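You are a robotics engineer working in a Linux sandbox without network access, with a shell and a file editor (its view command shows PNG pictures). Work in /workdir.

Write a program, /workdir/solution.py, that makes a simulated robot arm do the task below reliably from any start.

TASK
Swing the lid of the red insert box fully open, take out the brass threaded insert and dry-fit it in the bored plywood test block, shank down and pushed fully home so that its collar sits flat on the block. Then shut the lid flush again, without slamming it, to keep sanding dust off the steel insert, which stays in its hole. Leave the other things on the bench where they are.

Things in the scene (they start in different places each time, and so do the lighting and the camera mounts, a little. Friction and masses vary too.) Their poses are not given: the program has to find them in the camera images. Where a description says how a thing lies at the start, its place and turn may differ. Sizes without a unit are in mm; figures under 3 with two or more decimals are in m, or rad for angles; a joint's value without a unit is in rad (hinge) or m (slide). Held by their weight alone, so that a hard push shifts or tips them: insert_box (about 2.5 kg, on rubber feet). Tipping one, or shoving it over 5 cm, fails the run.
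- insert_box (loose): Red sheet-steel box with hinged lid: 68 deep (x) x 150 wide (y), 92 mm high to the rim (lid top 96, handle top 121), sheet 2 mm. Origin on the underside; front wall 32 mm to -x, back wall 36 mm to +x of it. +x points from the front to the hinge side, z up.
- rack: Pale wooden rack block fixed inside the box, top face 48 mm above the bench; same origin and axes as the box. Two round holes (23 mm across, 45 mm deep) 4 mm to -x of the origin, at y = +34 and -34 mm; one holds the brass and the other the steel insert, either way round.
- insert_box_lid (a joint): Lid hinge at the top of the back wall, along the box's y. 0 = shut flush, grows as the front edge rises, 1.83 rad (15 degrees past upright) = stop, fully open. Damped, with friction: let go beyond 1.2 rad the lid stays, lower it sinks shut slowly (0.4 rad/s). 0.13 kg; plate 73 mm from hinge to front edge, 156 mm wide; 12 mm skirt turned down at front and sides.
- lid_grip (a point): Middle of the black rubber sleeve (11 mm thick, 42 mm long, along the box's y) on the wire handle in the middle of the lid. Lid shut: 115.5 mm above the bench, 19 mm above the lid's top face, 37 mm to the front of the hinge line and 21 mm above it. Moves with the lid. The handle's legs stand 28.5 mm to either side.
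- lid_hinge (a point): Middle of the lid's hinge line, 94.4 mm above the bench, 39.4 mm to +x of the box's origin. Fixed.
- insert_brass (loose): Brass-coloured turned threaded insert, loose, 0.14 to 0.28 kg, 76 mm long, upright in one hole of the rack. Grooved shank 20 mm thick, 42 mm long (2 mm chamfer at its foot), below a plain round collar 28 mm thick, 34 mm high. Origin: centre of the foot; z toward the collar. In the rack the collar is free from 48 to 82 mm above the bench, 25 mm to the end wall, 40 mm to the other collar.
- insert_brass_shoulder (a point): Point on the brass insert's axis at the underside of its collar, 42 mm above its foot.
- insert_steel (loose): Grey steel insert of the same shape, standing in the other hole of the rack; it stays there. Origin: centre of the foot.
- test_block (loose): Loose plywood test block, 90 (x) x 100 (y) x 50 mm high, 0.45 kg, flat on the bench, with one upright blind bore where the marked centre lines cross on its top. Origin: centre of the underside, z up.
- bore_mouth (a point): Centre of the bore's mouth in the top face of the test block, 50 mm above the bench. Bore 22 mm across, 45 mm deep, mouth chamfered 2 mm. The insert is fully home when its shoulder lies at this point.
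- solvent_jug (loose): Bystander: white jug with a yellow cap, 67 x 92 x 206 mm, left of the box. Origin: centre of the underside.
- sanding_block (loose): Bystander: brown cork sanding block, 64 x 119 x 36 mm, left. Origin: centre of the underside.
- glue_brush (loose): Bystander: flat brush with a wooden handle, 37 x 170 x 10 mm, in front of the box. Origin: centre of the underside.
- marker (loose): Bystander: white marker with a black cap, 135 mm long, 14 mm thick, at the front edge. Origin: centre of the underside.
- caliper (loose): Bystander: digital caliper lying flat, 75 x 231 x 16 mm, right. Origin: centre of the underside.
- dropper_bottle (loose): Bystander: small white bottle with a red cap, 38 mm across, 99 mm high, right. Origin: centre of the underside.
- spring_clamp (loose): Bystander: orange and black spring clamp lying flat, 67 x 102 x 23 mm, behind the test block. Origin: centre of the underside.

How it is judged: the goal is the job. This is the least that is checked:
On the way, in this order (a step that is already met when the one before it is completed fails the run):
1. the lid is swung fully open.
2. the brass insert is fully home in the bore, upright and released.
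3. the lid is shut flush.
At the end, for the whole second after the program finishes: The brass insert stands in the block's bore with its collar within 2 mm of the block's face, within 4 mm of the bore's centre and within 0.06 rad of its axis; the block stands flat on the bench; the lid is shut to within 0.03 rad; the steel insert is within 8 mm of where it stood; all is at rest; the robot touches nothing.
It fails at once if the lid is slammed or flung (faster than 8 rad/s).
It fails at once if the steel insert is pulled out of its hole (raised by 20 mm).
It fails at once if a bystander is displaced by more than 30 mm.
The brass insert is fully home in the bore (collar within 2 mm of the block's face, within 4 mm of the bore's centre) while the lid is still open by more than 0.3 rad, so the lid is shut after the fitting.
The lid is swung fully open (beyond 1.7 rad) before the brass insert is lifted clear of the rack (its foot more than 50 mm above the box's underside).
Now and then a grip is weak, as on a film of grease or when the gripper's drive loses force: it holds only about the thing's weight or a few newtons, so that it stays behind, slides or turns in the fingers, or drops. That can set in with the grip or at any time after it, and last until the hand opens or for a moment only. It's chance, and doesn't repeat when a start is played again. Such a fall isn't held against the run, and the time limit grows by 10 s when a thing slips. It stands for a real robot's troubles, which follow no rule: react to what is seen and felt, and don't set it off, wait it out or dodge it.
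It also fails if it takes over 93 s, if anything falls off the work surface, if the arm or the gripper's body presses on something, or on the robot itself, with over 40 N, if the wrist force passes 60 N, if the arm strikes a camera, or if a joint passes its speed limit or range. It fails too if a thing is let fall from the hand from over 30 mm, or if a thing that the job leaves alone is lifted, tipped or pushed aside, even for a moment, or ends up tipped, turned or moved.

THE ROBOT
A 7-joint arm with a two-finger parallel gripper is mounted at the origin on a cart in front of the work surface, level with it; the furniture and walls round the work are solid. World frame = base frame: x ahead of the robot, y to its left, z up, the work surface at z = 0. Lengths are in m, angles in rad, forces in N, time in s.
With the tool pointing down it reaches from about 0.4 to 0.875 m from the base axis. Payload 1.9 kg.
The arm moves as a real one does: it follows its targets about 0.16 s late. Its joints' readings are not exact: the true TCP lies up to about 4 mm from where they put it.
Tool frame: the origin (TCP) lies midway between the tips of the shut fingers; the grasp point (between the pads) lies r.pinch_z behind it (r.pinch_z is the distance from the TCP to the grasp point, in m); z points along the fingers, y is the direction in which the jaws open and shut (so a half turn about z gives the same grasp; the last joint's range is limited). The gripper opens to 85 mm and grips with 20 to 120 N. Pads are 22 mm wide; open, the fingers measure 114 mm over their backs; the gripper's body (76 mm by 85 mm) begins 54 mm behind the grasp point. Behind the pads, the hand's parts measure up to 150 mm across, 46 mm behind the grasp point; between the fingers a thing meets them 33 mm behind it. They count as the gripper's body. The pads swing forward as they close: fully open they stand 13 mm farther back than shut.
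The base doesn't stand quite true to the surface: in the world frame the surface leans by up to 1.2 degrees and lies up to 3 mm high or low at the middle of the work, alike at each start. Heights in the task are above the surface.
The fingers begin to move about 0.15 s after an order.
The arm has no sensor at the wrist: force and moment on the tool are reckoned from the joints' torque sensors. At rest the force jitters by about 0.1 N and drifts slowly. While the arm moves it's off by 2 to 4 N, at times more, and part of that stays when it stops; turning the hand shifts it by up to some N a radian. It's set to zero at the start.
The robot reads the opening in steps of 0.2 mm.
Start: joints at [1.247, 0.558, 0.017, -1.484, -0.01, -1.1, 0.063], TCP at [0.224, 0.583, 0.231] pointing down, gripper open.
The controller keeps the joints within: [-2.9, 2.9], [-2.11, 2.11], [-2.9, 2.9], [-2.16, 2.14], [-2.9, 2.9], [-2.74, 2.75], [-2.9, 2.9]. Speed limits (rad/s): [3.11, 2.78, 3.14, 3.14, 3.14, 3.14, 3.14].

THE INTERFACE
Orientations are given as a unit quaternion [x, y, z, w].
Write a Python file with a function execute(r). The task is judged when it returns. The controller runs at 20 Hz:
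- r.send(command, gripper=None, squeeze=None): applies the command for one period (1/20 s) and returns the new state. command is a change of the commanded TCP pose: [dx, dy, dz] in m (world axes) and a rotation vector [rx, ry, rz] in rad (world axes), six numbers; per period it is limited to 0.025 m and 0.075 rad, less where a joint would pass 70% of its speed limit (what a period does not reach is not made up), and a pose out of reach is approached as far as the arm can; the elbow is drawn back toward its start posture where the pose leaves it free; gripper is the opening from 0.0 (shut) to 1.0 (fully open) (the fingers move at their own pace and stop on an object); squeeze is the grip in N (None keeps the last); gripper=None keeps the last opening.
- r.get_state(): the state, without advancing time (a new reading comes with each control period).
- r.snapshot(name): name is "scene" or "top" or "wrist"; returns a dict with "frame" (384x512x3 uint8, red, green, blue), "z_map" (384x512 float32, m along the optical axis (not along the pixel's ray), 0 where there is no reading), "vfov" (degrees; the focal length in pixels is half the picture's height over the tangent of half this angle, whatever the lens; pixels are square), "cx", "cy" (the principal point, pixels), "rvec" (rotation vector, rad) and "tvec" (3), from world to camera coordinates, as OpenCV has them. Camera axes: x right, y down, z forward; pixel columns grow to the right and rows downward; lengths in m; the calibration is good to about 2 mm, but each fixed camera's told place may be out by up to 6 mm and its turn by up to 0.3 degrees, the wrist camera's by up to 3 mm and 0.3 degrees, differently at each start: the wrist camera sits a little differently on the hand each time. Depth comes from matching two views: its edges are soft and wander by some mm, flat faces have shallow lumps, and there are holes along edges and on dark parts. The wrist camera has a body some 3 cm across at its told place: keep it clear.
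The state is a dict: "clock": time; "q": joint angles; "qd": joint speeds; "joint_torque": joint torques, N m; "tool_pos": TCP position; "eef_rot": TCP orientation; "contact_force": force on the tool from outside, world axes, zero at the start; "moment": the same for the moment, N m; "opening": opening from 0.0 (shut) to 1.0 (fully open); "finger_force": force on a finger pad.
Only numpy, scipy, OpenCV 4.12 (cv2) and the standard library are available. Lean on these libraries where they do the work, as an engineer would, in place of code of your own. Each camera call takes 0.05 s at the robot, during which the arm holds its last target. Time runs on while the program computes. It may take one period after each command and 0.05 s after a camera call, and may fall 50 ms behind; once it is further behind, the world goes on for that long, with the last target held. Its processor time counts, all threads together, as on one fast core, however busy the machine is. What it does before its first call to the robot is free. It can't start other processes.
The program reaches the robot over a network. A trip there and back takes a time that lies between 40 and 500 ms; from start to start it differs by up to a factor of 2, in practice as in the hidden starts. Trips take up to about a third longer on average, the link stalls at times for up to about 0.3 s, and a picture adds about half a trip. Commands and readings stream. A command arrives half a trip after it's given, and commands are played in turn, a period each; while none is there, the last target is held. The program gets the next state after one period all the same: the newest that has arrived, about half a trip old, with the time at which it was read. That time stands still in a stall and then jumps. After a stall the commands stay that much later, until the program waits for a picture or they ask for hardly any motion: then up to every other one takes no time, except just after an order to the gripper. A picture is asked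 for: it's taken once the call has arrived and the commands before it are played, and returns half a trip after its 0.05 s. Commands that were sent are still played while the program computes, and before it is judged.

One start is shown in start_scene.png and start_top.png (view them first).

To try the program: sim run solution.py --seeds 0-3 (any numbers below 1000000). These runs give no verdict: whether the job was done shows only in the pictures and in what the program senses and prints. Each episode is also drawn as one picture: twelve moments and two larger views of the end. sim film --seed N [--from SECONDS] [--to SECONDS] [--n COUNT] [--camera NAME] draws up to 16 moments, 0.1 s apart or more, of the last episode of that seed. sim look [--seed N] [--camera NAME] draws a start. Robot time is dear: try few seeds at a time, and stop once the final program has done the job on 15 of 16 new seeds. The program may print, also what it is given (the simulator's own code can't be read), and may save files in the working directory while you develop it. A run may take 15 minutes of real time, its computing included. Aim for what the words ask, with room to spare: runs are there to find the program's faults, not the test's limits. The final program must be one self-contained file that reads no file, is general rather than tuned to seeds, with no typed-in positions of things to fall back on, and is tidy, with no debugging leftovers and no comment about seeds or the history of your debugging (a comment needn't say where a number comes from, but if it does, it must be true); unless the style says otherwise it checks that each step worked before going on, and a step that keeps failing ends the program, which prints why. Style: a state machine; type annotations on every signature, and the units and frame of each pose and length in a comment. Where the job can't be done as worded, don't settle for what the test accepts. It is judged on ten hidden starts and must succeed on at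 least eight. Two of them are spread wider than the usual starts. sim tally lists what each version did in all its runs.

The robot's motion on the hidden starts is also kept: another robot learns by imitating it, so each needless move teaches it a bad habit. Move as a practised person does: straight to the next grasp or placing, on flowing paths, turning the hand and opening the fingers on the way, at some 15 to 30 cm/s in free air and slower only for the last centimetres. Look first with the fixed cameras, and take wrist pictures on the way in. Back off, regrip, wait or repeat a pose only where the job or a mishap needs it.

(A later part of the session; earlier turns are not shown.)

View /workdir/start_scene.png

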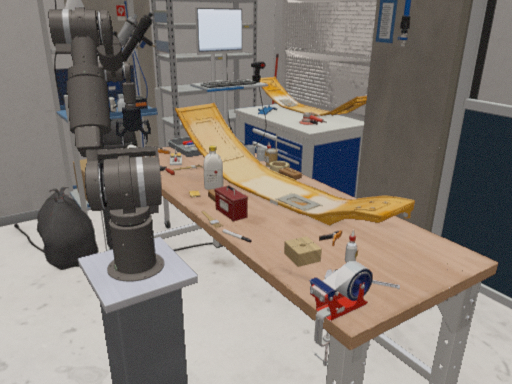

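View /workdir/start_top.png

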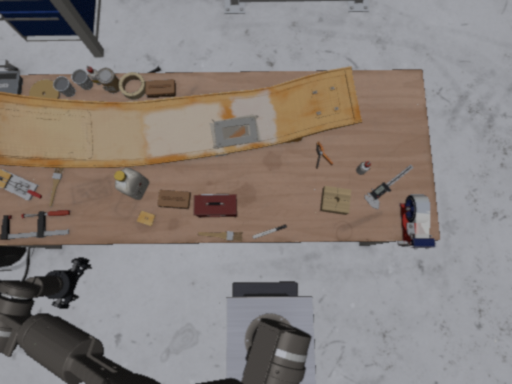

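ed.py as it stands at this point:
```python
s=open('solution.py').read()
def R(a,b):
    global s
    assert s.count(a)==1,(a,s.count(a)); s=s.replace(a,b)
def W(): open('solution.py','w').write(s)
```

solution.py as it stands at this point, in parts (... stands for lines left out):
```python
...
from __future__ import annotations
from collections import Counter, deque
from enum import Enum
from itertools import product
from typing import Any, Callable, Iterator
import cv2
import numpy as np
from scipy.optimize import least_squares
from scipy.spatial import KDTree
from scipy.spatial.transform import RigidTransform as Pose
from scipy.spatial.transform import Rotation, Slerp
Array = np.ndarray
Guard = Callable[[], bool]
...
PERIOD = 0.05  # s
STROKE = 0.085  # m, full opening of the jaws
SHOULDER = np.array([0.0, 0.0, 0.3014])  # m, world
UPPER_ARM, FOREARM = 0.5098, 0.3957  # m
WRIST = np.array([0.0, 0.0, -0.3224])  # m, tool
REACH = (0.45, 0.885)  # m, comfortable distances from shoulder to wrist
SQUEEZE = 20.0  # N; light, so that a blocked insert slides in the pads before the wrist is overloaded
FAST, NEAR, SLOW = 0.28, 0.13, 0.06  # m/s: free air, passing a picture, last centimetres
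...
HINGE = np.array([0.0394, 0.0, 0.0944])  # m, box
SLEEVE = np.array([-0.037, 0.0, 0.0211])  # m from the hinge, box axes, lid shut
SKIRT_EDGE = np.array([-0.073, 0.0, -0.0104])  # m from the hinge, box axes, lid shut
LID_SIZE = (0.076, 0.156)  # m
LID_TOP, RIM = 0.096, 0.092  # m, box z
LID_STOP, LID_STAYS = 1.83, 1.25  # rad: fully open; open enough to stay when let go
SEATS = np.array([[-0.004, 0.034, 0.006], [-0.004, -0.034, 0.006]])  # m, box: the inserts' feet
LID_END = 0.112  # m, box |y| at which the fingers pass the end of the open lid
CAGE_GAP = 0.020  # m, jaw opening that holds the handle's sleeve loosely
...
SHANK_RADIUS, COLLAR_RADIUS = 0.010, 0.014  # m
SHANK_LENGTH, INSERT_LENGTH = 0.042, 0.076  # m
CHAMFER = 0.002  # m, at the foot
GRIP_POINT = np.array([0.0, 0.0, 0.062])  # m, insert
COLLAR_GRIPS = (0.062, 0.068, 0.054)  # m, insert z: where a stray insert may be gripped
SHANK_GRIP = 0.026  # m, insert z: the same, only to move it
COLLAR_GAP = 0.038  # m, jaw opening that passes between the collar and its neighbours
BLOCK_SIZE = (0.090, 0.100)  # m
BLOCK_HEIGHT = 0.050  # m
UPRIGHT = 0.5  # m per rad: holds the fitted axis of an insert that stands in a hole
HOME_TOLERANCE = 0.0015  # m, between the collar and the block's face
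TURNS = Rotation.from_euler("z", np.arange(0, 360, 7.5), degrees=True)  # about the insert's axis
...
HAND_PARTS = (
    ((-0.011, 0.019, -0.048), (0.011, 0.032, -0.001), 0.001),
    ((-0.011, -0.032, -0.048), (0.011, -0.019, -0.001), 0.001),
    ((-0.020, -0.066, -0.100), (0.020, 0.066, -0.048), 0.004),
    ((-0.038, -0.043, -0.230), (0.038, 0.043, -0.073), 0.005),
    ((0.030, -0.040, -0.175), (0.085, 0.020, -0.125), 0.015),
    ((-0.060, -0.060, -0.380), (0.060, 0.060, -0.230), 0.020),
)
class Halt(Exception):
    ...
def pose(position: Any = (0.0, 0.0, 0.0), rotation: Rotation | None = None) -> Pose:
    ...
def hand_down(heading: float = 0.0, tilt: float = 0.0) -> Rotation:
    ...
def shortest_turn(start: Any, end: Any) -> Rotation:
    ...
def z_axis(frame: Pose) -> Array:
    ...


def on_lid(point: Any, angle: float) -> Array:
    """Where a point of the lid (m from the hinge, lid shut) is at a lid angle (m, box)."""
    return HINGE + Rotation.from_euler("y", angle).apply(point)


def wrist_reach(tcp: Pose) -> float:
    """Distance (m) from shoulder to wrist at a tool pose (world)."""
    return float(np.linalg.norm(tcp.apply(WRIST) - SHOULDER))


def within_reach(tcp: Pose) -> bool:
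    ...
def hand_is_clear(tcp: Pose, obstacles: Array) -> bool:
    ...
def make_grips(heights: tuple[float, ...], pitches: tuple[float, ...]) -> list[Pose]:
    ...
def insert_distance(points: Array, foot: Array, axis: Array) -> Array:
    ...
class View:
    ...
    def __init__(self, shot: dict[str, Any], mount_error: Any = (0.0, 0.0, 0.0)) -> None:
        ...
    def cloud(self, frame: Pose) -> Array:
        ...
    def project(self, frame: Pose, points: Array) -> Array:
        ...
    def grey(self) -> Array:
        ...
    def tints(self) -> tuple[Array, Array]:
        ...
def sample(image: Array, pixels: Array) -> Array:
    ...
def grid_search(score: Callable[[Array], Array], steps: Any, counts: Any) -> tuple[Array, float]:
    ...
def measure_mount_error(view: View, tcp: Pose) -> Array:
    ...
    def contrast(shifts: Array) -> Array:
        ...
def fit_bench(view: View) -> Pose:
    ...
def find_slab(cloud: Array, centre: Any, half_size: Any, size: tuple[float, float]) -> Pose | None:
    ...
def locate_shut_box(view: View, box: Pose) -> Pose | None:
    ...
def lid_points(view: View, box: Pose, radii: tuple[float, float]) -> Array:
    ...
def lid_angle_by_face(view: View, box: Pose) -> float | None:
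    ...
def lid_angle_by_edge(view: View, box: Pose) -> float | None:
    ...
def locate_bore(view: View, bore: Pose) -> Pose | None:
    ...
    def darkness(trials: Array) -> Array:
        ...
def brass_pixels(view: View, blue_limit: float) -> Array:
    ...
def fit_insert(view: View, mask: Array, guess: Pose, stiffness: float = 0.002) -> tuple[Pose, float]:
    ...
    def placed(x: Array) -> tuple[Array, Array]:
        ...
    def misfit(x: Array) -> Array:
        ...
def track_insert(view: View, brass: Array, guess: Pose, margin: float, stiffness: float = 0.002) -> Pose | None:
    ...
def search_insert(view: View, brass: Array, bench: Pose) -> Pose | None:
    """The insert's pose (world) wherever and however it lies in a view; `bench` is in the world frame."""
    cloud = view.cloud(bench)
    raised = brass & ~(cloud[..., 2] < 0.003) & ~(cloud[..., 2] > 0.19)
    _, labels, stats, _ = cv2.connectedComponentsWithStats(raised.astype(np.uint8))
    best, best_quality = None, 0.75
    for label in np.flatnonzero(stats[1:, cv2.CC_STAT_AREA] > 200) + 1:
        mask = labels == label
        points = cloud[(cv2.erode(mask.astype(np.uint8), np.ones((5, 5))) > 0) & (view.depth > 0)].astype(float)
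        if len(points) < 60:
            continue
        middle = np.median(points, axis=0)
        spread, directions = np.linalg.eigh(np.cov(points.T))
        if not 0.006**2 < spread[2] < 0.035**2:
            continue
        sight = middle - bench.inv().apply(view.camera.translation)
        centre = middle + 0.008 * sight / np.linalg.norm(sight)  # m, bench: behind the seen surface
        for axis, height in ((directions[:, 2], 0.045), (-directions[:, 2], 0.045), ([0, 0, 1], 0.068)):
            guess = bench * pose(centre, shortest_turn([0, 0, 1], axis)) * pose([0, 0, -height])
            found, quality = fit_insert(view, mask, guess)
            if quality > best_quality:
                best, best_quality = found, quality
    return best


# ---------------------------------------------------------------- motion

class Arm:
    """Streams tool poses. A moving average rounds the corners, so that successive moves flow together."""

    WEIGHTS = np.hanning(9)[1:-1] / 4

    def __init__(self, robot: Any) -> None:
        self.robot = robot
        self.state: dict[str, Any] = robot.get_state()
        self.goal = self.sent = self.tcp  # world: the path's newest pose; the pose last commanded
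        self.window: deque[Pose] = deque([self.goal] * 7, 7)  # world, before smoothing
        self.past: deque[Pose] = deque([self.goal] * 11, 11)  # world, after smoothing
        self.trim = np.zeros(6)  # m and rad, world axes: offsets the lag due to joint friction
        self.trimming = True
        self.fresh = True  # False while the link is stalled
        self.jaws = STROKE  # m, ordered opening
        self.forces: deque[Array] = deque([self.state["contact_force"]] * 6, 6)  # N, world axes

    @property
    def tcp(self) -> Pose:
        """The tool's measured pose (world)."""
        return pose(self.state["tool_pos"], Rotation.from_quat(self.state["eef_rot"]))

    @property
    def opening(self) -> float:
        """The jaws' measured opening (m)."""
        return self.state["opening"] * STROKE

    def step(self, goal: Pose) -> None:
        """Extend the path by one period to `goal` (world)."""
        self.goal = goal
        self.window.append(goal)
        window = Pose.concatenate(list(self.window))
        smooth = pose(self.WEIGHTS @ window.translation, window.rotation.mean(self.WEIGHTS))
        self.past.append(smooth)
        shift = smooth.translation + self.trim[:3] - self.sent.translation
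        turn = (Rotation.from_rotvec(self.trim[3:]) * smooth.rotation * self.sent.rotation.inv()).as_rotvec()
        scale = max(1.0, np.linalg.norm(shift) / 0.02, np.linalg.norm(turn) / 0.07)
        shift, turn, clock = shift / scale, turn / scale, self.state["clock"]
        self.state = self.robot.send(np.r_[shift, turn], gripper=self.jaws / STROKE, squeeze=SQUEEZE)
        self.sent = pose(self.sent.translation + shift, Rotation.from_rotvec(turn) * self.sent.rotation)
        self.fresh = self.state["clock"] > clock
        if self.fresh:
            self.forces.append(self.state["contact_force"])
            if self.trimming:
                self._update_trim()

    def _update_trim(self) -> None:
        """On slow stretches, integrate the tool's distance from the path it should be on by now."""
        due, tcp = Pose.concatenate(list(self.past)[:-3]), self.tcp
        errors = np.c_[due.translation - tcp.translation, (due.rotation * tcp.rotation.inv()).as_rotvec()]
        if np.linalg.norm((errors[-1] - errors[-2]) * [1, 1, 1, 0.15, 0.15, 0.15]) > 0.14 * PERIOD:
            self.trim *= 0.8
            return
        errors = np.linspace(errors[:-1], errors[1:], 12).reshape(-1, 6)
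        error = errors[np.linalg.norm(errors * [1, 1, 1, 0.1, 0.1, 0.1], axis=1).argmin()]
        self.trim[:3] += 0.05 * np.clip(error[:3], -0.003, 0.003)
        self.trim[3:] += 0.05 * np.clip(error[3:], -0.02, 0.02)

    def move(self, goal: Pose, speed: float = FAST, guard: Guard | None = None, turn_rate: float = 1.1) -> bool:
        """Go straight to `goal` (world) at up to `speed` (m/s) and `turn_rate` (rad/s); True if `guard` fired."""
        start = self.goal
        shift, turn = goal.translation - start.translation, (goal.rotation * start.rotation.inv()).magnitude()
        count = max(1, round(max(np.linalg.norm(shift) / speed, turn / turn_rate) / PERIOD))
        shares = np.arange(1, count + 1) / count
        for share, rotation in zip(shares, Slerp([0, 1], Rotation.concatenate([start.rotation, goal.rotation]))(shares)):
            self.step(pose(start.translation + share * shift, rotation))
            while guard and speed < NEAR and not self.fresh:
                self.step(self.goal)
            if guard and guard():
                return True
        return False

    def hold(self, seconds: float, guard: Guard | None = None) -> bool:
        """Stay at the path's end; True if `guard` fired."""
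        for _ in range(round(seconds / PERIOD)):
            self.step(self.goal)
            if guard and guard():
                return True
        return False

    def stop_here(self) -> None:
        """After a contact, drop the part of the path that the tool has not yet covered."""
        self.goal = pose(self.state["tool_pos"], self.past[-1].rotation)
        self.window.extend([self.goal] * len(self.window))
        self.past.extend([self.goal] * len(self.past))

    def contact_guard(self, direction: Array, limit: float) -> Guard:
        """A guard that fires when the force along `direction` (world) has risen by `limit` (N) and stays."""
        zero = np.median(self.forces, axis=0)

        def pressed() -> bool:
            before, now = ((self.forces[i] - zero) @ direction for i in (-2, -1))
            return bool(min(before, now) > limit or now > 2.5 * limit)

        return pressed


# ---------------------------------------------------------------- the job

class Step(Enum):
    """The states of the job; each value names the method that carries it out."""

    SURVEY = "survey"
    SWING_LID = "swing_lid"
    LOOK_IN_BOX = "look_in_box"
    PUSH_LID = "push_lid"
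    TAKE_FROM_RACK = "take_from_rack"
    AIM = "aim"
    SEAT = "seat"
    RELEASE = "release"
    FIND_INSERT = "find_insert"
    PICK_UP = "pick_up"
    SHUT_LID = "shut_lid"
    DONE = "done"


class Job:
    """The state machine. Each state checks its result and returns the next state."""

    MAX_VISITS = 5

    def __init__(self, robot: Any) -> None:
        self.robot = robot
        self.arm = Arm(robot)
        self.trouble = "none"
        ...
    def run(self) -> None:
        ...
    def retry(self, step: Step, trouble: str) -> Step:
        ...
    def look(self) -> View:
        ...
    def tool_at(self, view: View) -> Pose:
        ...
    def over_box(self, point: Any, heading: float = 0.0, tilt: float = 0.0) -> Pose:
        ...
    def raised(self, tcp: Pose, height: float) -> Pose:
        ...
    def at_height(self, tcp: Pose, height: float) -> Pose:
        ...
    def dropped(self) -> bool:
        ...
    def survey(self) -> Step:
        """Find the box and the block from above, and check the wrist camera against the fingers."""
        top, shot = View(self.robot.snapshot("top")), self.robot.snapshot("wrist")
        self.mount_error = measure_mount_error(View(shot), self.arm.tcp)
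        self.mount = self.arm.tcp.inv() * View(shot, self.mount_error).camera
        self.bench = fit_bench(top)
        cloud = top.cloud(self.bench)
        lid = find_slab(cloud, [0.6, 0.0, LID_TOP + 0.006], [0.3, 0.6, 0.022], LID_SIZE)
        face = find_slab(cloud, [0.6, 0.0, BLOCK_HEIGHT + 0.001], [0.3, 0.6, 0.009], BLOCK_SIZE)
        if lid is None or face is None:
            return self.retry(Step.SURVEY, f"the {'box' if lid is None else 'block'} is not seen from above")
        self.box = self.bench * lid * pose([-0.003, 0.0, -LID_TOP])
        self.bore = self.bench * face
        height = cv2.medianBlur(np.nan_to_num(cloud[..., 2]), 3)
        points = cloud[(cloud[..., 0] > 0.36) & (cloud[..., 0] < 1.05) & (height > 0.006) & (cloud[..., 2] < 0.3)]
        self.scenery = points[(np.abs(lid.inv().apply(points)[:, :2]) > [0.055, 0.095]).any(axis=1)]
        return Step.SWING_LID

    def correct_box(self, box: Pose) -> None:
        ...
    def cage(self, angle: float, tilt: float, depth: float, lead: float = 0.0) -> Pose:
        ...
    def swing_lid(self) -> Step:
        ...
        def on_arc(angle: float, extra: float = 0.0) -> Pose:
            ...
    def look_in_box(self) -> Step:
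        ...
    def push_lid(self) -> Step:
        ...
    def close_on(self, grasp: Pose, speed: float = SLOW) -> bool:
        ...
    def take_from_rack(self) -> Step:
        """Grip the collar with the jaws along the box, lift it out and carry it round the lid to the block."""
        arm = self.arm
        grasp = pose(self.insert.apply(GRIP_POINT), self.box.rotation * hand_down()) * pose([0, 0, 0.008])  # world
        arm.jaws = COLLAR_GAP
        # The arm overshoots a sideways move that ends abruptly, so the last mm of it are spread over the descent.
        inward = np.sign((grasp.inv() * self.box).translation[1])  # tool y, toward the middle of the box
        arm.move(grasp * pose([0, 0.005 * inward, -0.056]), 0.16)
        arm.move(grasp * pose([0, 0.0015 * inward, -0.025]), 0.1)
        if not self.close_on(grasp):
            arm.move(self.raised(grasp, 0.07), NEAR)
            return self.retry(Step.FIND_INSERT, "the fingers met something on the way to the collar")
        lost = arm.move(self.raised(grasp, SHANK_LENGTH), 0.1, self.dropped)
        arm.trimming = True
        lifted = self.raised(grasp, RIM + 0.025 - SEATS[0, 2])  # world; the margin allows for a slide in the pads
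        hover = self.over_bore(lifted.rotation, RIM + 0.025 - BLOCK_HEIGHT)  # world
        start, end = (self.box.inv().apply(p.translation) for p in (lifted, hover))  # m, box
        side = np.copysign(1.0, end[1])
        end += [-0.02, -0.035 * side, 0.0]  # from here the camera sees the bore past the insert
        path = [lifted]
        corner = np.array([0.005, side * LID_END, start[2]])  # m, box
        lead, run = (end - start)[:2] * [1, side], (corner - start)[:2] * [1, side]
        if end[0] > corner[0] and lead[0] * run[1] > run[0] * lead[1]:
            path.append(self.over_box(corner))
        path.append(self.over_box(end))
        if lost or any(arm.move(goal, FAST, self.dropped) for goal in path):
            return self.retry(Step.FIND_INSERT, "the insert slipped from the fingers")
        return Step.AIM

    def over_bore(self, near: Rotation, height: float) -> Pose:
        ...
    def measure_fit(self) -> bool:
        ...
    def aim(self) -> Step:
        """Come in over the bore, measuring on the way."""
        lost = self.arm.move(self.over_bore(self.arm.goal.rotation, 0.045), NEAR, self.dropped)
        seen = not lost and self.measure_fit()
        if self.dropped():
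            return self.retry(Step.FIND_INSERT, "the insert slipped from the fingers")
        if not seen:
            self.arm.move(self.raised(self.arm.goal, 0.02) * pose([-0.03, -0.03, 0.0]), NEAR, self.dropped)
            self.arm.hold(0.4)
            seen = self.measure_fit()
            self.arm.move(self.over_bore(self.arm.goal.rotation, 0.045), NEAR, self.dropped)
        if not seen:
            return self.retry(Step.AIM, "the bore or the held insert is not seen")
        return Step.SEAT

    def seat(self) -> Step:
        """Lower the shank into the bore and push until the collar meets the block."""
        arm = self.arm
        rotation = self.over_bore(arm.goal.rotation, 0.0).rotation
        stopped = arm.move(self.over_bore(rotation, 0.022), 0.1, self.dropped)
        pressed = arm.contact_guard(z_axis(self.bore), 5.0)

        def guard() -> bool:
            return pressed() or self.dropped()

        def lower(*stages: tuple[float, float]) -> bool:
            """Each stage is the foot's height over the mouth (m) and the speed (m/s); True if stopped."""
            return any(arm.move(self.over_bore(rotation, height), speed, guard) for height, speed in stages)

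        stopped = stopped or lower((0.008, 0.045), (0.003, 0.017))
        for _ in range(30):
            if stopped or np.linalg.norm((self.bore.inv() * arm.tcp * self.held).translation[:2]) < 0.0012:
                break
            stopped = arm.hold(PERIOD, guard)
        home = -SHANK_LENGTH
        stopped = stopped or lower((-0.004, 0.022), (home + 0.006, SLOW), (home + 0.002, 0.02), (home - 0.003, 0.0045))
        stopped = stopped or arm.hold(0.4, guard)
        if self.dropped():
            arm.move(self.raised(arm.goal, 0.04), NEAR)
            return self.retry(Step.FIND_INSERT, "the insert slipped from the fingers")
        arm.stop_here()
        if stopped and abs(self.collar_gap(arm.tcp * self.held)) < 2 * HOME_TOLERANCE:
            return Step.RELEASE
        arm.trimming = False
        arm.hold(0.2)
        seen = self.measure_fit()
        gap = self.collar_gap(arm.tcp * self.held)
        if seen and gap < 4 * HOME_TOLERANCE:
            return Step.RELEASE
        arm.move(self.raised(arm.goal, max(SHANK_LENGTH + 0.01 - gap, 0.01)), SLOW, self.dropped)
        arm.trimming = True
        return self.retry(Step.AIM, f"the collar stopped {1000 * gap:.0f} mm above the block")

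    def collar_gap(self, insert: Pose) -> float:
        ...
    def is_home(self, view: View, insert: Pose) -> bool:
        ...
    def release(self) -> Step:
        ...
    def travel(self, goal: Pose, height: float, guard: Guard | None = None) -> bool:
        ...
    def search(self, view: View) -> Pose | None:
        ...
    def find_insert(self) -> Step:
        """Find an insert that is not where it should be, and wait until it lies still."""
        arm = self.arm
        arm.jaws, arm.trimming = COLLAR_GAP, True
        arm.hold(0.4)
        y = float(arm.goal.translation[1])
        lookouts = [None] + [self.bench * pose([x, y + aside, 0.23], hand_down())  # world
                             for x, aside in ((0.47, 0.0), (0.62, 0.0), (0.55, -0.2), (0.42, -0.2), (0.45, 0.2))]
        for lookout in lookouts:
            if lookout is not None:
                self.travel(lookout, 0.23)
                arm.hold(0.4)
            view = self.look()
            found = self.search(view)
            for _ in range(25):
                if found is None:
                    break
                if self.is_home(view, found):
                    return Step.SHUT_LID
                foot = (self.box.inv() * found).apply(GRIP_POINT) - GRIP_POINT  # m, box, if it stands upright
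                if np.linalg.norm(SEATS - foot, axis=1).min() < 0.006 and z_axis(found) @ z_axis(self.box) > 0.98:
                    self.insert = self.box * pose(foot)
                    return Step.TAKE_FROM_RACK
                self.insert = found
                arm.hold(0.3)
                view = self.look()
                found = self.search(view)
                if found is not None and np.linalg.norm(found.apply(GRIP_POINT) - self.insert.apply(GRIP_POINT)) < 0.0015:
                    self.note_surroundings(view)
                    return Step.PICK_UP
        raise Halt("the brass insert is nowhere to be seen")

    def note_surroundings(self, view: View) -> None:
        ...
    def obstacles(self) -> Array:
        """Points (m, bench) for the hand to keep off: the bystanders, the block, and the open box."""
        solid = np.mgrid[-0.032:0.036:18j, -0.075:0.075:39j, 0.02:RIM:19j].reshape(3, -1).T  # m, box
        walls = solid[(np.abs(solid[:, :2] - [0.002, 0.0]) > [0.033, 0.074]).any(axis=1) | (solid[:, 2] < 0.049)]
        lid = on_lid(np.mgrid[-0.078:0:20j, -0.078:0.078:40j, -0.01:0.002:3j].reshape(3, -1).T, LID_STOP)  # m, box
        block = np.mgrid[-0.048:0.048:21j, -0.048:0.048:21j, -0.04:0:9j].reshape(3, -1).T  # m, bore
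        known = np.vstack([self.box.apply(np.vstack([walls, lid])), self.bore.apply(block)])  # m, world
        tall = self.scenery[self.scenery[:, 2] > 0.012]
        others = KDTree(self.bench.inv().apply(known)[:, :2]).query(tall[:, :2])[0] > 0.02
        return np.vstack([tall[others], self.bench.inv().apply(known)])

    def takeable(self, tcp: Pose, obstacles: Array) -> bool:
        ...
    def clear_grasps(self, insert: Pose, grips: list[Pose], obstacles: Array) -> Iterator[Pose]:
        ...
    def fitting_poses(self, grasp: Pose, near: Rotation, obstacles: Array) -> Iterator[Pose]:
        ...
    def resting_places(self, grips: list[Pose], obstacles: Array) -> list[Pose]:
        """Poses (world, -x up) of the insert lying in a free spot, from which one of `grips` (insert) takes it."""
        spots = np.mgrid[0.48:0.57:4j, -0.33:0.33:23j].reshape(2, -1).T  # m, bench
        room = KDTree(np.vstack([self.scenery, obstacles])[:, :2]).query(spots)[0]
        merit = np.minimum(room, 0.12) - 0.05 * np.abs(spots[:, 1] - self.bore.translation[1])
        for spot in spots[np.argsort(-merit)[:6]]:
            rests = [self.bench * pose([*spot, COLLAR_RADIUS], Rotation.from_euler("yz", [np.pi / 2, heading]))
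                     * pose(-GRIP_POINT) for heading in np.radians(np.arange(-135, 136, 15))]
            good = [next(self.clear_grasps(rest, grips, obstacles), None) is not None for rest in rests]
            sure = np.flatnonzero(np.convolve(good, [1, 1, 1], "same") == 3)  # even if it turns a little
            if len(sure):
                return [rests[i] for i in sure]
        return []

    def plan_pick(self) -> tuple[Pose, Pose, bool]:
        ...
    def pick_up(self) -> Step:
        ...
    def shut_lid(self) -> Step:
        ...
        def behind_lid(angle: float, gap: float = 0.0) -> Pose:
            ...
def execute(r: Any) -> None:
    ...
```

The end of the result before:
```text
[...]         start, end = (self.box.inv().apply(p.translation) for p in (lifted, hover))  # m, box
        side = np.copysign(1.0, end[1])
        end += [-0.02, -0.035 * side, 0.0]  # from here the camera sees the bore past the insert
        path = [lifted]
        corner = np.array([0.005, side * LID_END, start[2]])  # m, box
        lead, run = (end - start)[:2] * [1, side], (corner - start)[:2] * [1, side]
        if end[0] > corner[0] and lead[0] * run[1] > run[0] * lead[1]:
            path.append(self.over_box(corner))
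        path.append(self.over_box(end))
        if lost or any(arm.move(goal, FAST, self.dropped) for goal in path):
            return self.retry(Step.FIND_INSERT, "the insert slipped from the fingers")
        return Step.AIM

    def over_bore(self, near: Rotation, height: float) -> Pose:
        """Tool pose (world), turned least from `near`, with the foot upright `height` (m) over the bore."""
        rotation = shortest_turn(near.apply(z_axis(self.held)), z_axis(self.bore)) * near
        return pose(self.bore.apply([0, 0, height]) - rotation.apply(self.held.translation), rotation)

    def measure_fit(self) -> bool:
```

```bash
cd /workdir; python3 - <<'E'
from ed import *
import ed
R("MAX_VISITS = 5","MAX_VISITS = 6")
R('''        hover = self.over_bore(lifted.rotation, RIM + 0.025 - BLOCK_HEIGHT)  # world
        start, end = (self.box.inv().apply(p.translation) for p in (lifted, hover))  # m, box
        side = np.copysign(1.0, end[1])
        end += [-0.02, -0.035 * side, 0.0]  # from here the camera sees the bore past the insert
        path = [lifted]
        corner = np.array([0.005, side * LID_END, start[2]])  # m, box
        lead, run = (end - start)[:2] * [1, side], (corner - start)[:2] * [1, side]
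        if end[0] > corner[0] and lead[0] * run[1] > run[0] * lead[1]:
            path.append(self.over_box(corner))
        path.append(self.over_box(end))
        if lost or any(arm.move(goal, FAST, self.dropped) for goal in path):
            return self.retry(Step.FIND_INSERT, "the insert slipped from the fingers")
        return Step.AIM
''','''        if lost or any(arm.move(goal, FAST, self.dropped) for goal in self.carry_path(lifted)):
            return self.retry(Step.FIND_INSERT, "the insert slipped from the fingers")
        return Step.AIM

    def carry_path(self, lifted: Pose) -> list[Pose]:
        """Tool poses (world) from `lifted` (world) over the rack to where the camera sees the bore past the insert."""
        to_box = self.box.inv()
        side = np.copysign(1.0, (to_box * self.bore).translation[1])
        home = to_box * self.over_bore(lifted.rotation, -SHANK_LENGTH)  # box
        heading = 0.0 if hand_is_clear(home, open_box_points()) else side * np.pi / 2  # knuckles away from the lid
        hover = self.over_bore(self.box.rotation * hand_down(heading), RIM + 0.025 - BLOCK_HEIGHT)
        hover = hover * pose([-0.02, 0.035 * side, 0.0])
        start, end = (to_box.apply(tcp.translation) for tcp in (lifted, hover))  # m, box
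        corner = np.array([0.005, side * LID_END, start[2]])  # m, box: just past the end of the lid
        straight, around = (end - start) * [1, side, 1], (corner - start) * [1, side, 1]
        if end[0] > corner[0] and np.cross(straight, around)[2] > 0:
            return [lifted, self.over_box(corner, heading / 2), hover]
        return [lifted, hover]
''')
s=ed.s
a=s.index("        solid = np.mgrid[-0.032");b=s.index("        block = np.mgrid[-0.048")
ed.s=s[:a]+s[b:]
R("self.box.apply(np.vstack([walls, lid]))","self.box.apply(open_box_points())")
R("def wrist_reach(",'''def open_box_points() -> Array:
    """Points (m, box) on the walls, the rack and the fully open lid."""
    solid = np.mgrid[-0.032:0.036:18j, -0.075:0.075:39j, 0.02:RIM:19j].reshape(3, -1).T
    walls = solid[(np.abs(solid[:, :2] - [0.002, 0.0]) > [0.033, 0.074]).any(axis=1) | (solid[:, 2] < 0.049)]
    lid = np.mgrid[-0.078:0:20j, -0.078:0.078:40j, -0.01:0.002:3j].reshape(3, -1).T
    return np.vstack([walls, on_lid(lid, LID_STOP)])


def wrist_reach(''')
R('''                    self.insert = self.box * pose(foot)
                    return Step.TAKE_FROM_RACK
''','''                    self.insert = self.box * pose(foot)
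                    if np.linalg.norm((self.insert.inv() * arm.goal).translation[:2]) < 0.025:
                        return Step.TAKE_FROM_RACK
                    self.travel(self.over_box([-0.012, 0.0, 0.19]), 0.2)
                    return Step.LOOK_IN_BOX
''')
R('''        if self.dropped():
            return self.retry(Step.FIND_INSERT, "the insert slipped from the fingers")
        if not seen:''','''        if self.dropped() or (not seen and self.arm.state["finger_force"] < 0.5):
            return self.retry(Step.FIND_INSERT, "the insert slipped from the fingers")
        if not seen:''')
R('''        room = KDTree(np.vstack([self.scenery, obstacles])[:, :2]).query(spots)[0]
''','''        things = np.vstack([self.scenery, obstacles])  # m, bench
        room = KDTree(things[:, :2]).query(spots)[0]
''')
R('''            rests = [self.bench * pose([*spot, COLLAR_RADIUS], Rotation.from_euler("yz", [np.pi / 2, heading]))
                     * pose(-GRIP_POINT) for heading in np.radians(np.arange(-135, 136, 15))]
            good = [next(self.clear_grasps(rest, grips, obstacles), None) is not None for rest in rests]
''','''            rests = [pose([*spot, COLLAR_RADIUS], Rotation.from_euler("yz", [90, heading], degrees=True))
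                     * pose(-GRIP_POINT) for heading in range(-135, 136, 15)]  # bench
            good = [insert_distance(things, rest.translation, z_axis(rest)).min() > 0.01
                    and next(self.clear_grasps(self.bench * rest, grips, obstacles), None) is not None
                    for rest in rests]
''')
R("return [rests[i] for i in sure]","return [self.bench * rests[i] for i in sure]")
R('''        self.box = self.bench * lid * pose([-0.003, 0.0, -LID_TOP])
''','''        self.box = self.bench * lid * pose([-0.003, 0.0, -LID_TOP])  # the hinge is on the side away from the robot
''')
W()
E
awk 'length>120{print FILENAME":"FNR": "$0}' solution.py; sed -n '770,960p' solution.py
```

```text
solution.py:300:     return points[(np.abs(points[:, 1]) < 0.07) & (points[:, 2] > -0.004) & (radius > radii[0]) & (radius < radii[1])][:, ::2]
solution.py:490:         for share, rotation in zip(shares, Slerp([0, 1], Rotation.concatenate([start.rotation, goal.rotation]))(shares)):
solution.py:693:         tops = [(np.hypot(cloud[..., 0] - x, cloud[..., 1] - y) < 0.016) & (np.abs(cloud[..., 2] - z - INSERT_LENGTH) < 0.004)
solution.py:722:         """Finish the approach to `grasp` (world) at `speed` (m/s) and shut the jaws; False if something is in the way."""
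solution.py:860:         insert = track_insert(view, brass_pixels(view, self.blue_limit), self.bore * pose([0, 0, -SHANK_LENGTH]), 0.01, UPRIGHT)
solution.py:912:                 if found is not None and np.linalg.norm(found.apply(GRIP_POINT) - self.insert.apply(GRIP_POINT)) < 0.0015:
        rotation = shortest_turn(near.apply(z_axis(self.held)), z_axis(self.bore)) * near
        return pose(self.bore.apply([0, 0, height]) - rotation.apply(self.held.translation), rotation)

    def measure_fit(self) -> bool:
        """Measure the bore and the held insert in one picture, so that the camera's errors cancel."""
        view = self.look()
        tcp, brass = self.tool_at(view), brass_pixels(view, self.blue_limit)
        insert = track_insert(view, brass, tcp * self.held, 0.012)
        if insert is None:
            insert = search_insert(view, brass & (view.depth < 0.23), self.bench)
        bore = locate_bore(view, self.bore)
        if insert is None or bore is None:
            return False
        self.held, self.bore = tcp.inv() * insert, bore
        return True

    def aim(self) -> Step:
        """Come in over the bore, measuring on the way."""
        lost = self.arm.move(self.over_bore(self.arm.goal.rotation, 0.045), NEAR, self.dropped)
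        seen = not lost and self.measure_fit()
        if self.dropped() or (not seen and self.arm.state["finger_force"] < 0.5):
            return self.retry(Step.FIND_INSERT, "the insert slipped from the fingers")
        if not seen:
            self.arm.move(self.raised(self.arm.goal, 0.02) * pose([-0.03, -0.03, 0.0]), NEAR, self.dropped)
            self.arm.hold(0.4)
            seen = self.measure_fit()
            self.arm.move(self.over_bore(self.arm.goal.rotation, 0.045), NEAR, self.dropped)
        if not seen:
            return self.retry(Step.AIM, "the bore or the held insert is not seen")
        return Step.SEAT

    def seat(self) -> Step:
        """Lower the shank into the bore and push until the collar meets the block."""
        arm = self.arm
        rotation = self.over_bore(arm.goal.rotation, 0.0).rotation
        stopped = arm.move(self.over_bore(rotation, 0.022), 0.1, self.dropped)
        pressed = arm.contact_guard(z_axis(self.bore), 5.0)

        def guard() -> bool:
            return pressed() or self.dropped()

        def lower(*stages: tuple[float, float]) -> bool:
            """Each stage is the foot's height over the mouth (m) and the speed (m/s); True if stopped."""
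            return any(arm.move(self.over_bore(rotation, height), speed, guard) for height, speed in stages)

        stopped = stopped or lower((0.008, 0.045), (0.003, 0.017))
        for _ in range(30):
            if stopped or np.linalg.norm((self.bore.inv() * arm.tcp * self.held).translation[:2]) < 0.0012:
                break
            stopped = arm.hold(PERIOD, guard)
        home = -SHANK_LENGTH
        stopped = stopped or lower((-0.004, 0.022), (home + 0.006, SLOW), (home + 0.002, 0.02), (home - 0.003, 0.0045))
        stopped = stopped or arm.hold(0.4, guard)
        if self.dropped():
            arm.move(self.raised(arm.goal, 0.04), NEAR)
            return self.retry(Step.FIND_INSERT, "the insert slipped from the fingers")
        arm.stop_here()
        if stopped and abs(self.collar_gap(arm.tcp * self.held)) < 2 * HOME_TOLERANCE:
            return Step.RELEASE
        arm.trimming = False
        arm.hold(0.2)
        seen = self.measure_fit()
        gap = self.collar_gap(arm.tcp * self.held)
        if seen and gap < 4 * HOME_TOLERANCE:
            return Step.RELEASE
        arm.move(self.raised(arm.goal, max(SHANK_LENGTH + 0.01 - gap, 0.01)), SLOW, self.dropped)
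        arm.trimming = True
        return self.retry(Step.AIM, f"the collar stopped {1000 * gap:.0f} mm above the block")

    def collar_gap(self, insert: Pose) -> float:
        """Height (m) of the shoulder of an insert (world) over the block's face."""
        return float((self.bore.inv() * insert).apply([0, 0, INSERT_LENGTH])[2]) - (INSERT_LENGTH - SHANK_LENGTH)

    def is_home(self, view: View, insert: Pose) -> bool:
        """Whether an insert (world) seen in `view` stands in the bore with its collar on the block."""
        bore = locate_bore(view, self.bore)
        if bore is not None:
            self.bore = bore
        off_centre = np.linalg.norm((self.bore.inv() * insert).apply(GRIP_POINT)[:2])
        return bool(-2 * HOME_TOLERANCE < self.collar_gap(insert) < HOME_TOLERANCE and off_centre < 0.004)

    def release(self) -> Step:
        """Let go, and check the fit while drawing away."""
        arm = self.arm
        arm.jaws, arm.trimming = COLLAR_GAP + 0.006, False
        arm.hold(0.2)
        arm.move(arm.goal * pose([0, 0, -0.045]), 0.16)
        arm.trimming = True
        arm.move(self.raised(arm.goal, 0.015), NEAR)
        view = self.look()
        insert = track_insert(view, brass_pixels(view, self.blue_limit), self.bore * pose([0, 0, -SHANK_LENGTH]), 0.01, UPRIGHT)
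        if insert is None or not self.is_home(view, insert):
            return self.retry(Step.FIND_INSERT, "the insert is not seen fully home")
        return Step.SHUT_LID

    def travel(self, goal: Pose, height: float, guard: Guard | None = None) -> bool:
        """Go to `goal` (world) by way of `height` (m, bench z), turning the hand up there; True if `guard` fired."""
        arm = self.arm
        path = [self.at_height(arm.goal, height), self.at_height(goal, height), goal]
        if (goal.rotation * arm.goal.rotation.inv()).magnitude() > 1.5:
            middle = (path[0].translation + path[1].translation) / 2
            path.insert(1, pose(middle, hand_down(np.arctan2(middle[1], middle[0]))))
        return any(arm.move(waypoint, 0.22, guard, 1.0) for waypoint in path)

    def search(self, view: View) -> Pose | None:
        """The insert's pose (world) in a wrist picture, passing over yellow things that were there at the start."""
        brass = brass_pixels(view, self.blue_limit)
        seen = brass & (view.depth > 0)
        tall = self.scenery[self.scenery[:, 2] > 0.01]
        brass[seen] = KDTree(tall).query(view.cloud(self.bench)[seen], distance_upper_bound=0.007)[0] > 0.007
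        return search_insert(view, brass, self.bench)

    def find_insert(self) -> Step:
        """Find an insert that is not where it should be, and wait until it lies still."""
        arm = self.arm
        arm.jaws, arm.trimming = COLLAR_GAP, True
        arm.hold(0.4)
        y = float(arm.goal.translation[1])
        lookouts = [None] + [self.bench * pose([x, y + aside, 0.23], hand_down())  # world
                             for x, aside in ((0.47, 0.0), (0.62, 0.0), (0.55, -0.2), (0.42, -0.2), (0.45, 0.2))]
        for lookout in lookouts:
            if lookout is not None:
                self.travel(lookout, 0.23)
                arm.hold(0.4)
            view = self.look()
            found = self.search(view)
            for _ in range(25):
                if found is None:
                    break
                if self.is_home(view, found):
                    return Step.SHUT_LID
                foot = (self.box.inv() * found).apply(GRIP_POINT) - GRIP_POINT  # m, box, if it stands upright
                if np.linalg.norm(SEATS - foot, axis=1).min() < 0.006 and z_axis(found) @ z_axis(self.box) > 0.98:
                    self.insert = self.box * pose(foot)
                    if np.linalg.norm((self.insert.inv() * arm.goal).translation[:2]) < 0.025:
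                        return Step.TAKE_FROM_RACK
                    self.travel(self.over_box([-0.012, 0.0, 0.19]), 0.2)
                    return Step.LOOK_IN_BOX
                self.insert = found
                arm.hold(0.3)
                view = self.look()
                found = self.search(view)
                if found is not None and np.linalg.norm(found.apply(GRIP_POINT) - self.insert.apply(GRIP_POINT)) < 0.0015:
                    self.note_surroundings(view)
                    return Step.PICK_UP
        raise Halt("the brass insert is nowhere to be seen")

    def note_surroundings(self, view: View) -> None:
        """Keep what a wrist picture shows around the insert, leaving out the insert and the hand."""
        self.bench = fit_bench(view)
        own = cv2.dilate(brass_pixels(view, self.blue_limit).astype(np.uint8), np.ones((7, 7))) > 0
        cloud = view.cloud(self.bench)
        steady = np.abs(view.depth - cv2.medianBlur(view.depth, 5)) < 0.002
        past_hand = cv2.erode((~(view.cloud(self.tool_at(view))[..., 2] < 0.01)).astype(np.uint8), np.ones((9, 9))) > 0
        self.sighting = cloud[steady & past_hand & ~own & (cloud[..., 2] > 0.005)][::3]

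    def obstacles(self) -> Array:
        """Points (m, bench) for the hand to keep off: the bystanders, the block, and the open box."""
        block = np.mgrid[-0.048:0.048:21j, -0.048:0.048:21j, -0.04:0:9j].reshape(3, -1).T  # m, bore
        known = np.vstack([self.box.apply(open_box_points()), self.bore.apply(block)])  # m, world
        tall = self.scenery[self.scenery[:, 2] > 0.012]
        others = KDTree(self.bench.inv().apply(known)[:, :2]).query(tall[:, :2])[0] > 0.02
        return np.vstack([tall[others], self.bench.inv().apply(known)])

    def takeable(self, tcp: Pose, obstacles: Array) -> bool:
        """Whether a tool pose (world) is within reach and clear of the obstacles (m, bench)."""
        return within_reach(tcp) and hand_is_clear(self.bench.inv() * tcp, obstacles)

    def clear_grasps(self, insert: Pose, grips: list[Pose], obstacles: Array) -> Iterator[Pose]:
        """The grips (insert), turned about its axis, by which an insert (world) can be taken; best first."""
        options = []
        for grip in grips:
            leans = np.arccos(-(insert.rotation * TURNS).apply(z_axis(grip))[:, 2])
            cost = leans**2 + np.arccos(-z_axis(grip)[2]) ** 2 / 2 + 30 * abs(grip.translation[2] - 0.058)
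            options += [(cost[i], grip, i) for i in np.flatnonzero(leans < 1.0)]
        for _, grip, i in sorted(options, key=lambda option: option[0]):
            grasp = pose(rotation=TURNS[i]) * grip
            tcp = insert * grasp
            if all(self.takeable(p, obstacles) for p in
                   (tcp, tcp * pose([0, 0, -0.025]), tcp * pose([0, 0, -0.05]), self.raised(tcp, 0.03))):
                yield grasp

    def fitting_poses(self, grasp: Pose, near: Rotation, obstacles: Array) -> Iterator[Pose]:
        """Clear tool poses (world) with an insert held at `grasp` (insert) home; least turned from `near` first."""
        poses = [self.bore * pose([0, 0, -SHANK_LENGTH], turn) * grasp for turn in TURNS[::2]]
        poses.sort(key=lambda tcp: (tcp.rotation * near.inv()).magnitude())
        return (tcp for tcp in poses if self.takeable(tcp, obstacles))

    def resting_places(self, grips: list[Pose], obstacles: Array) -> list[Pose]:
        """Poses (world, -x up) of the insert lying in a free spot, from which one of `grips` (insert) takes it."""
        spots = np.mgrid[0.48:0.57:4j, -0.33:0.33:23j].reshape(2, -1).T  # m, bench
```

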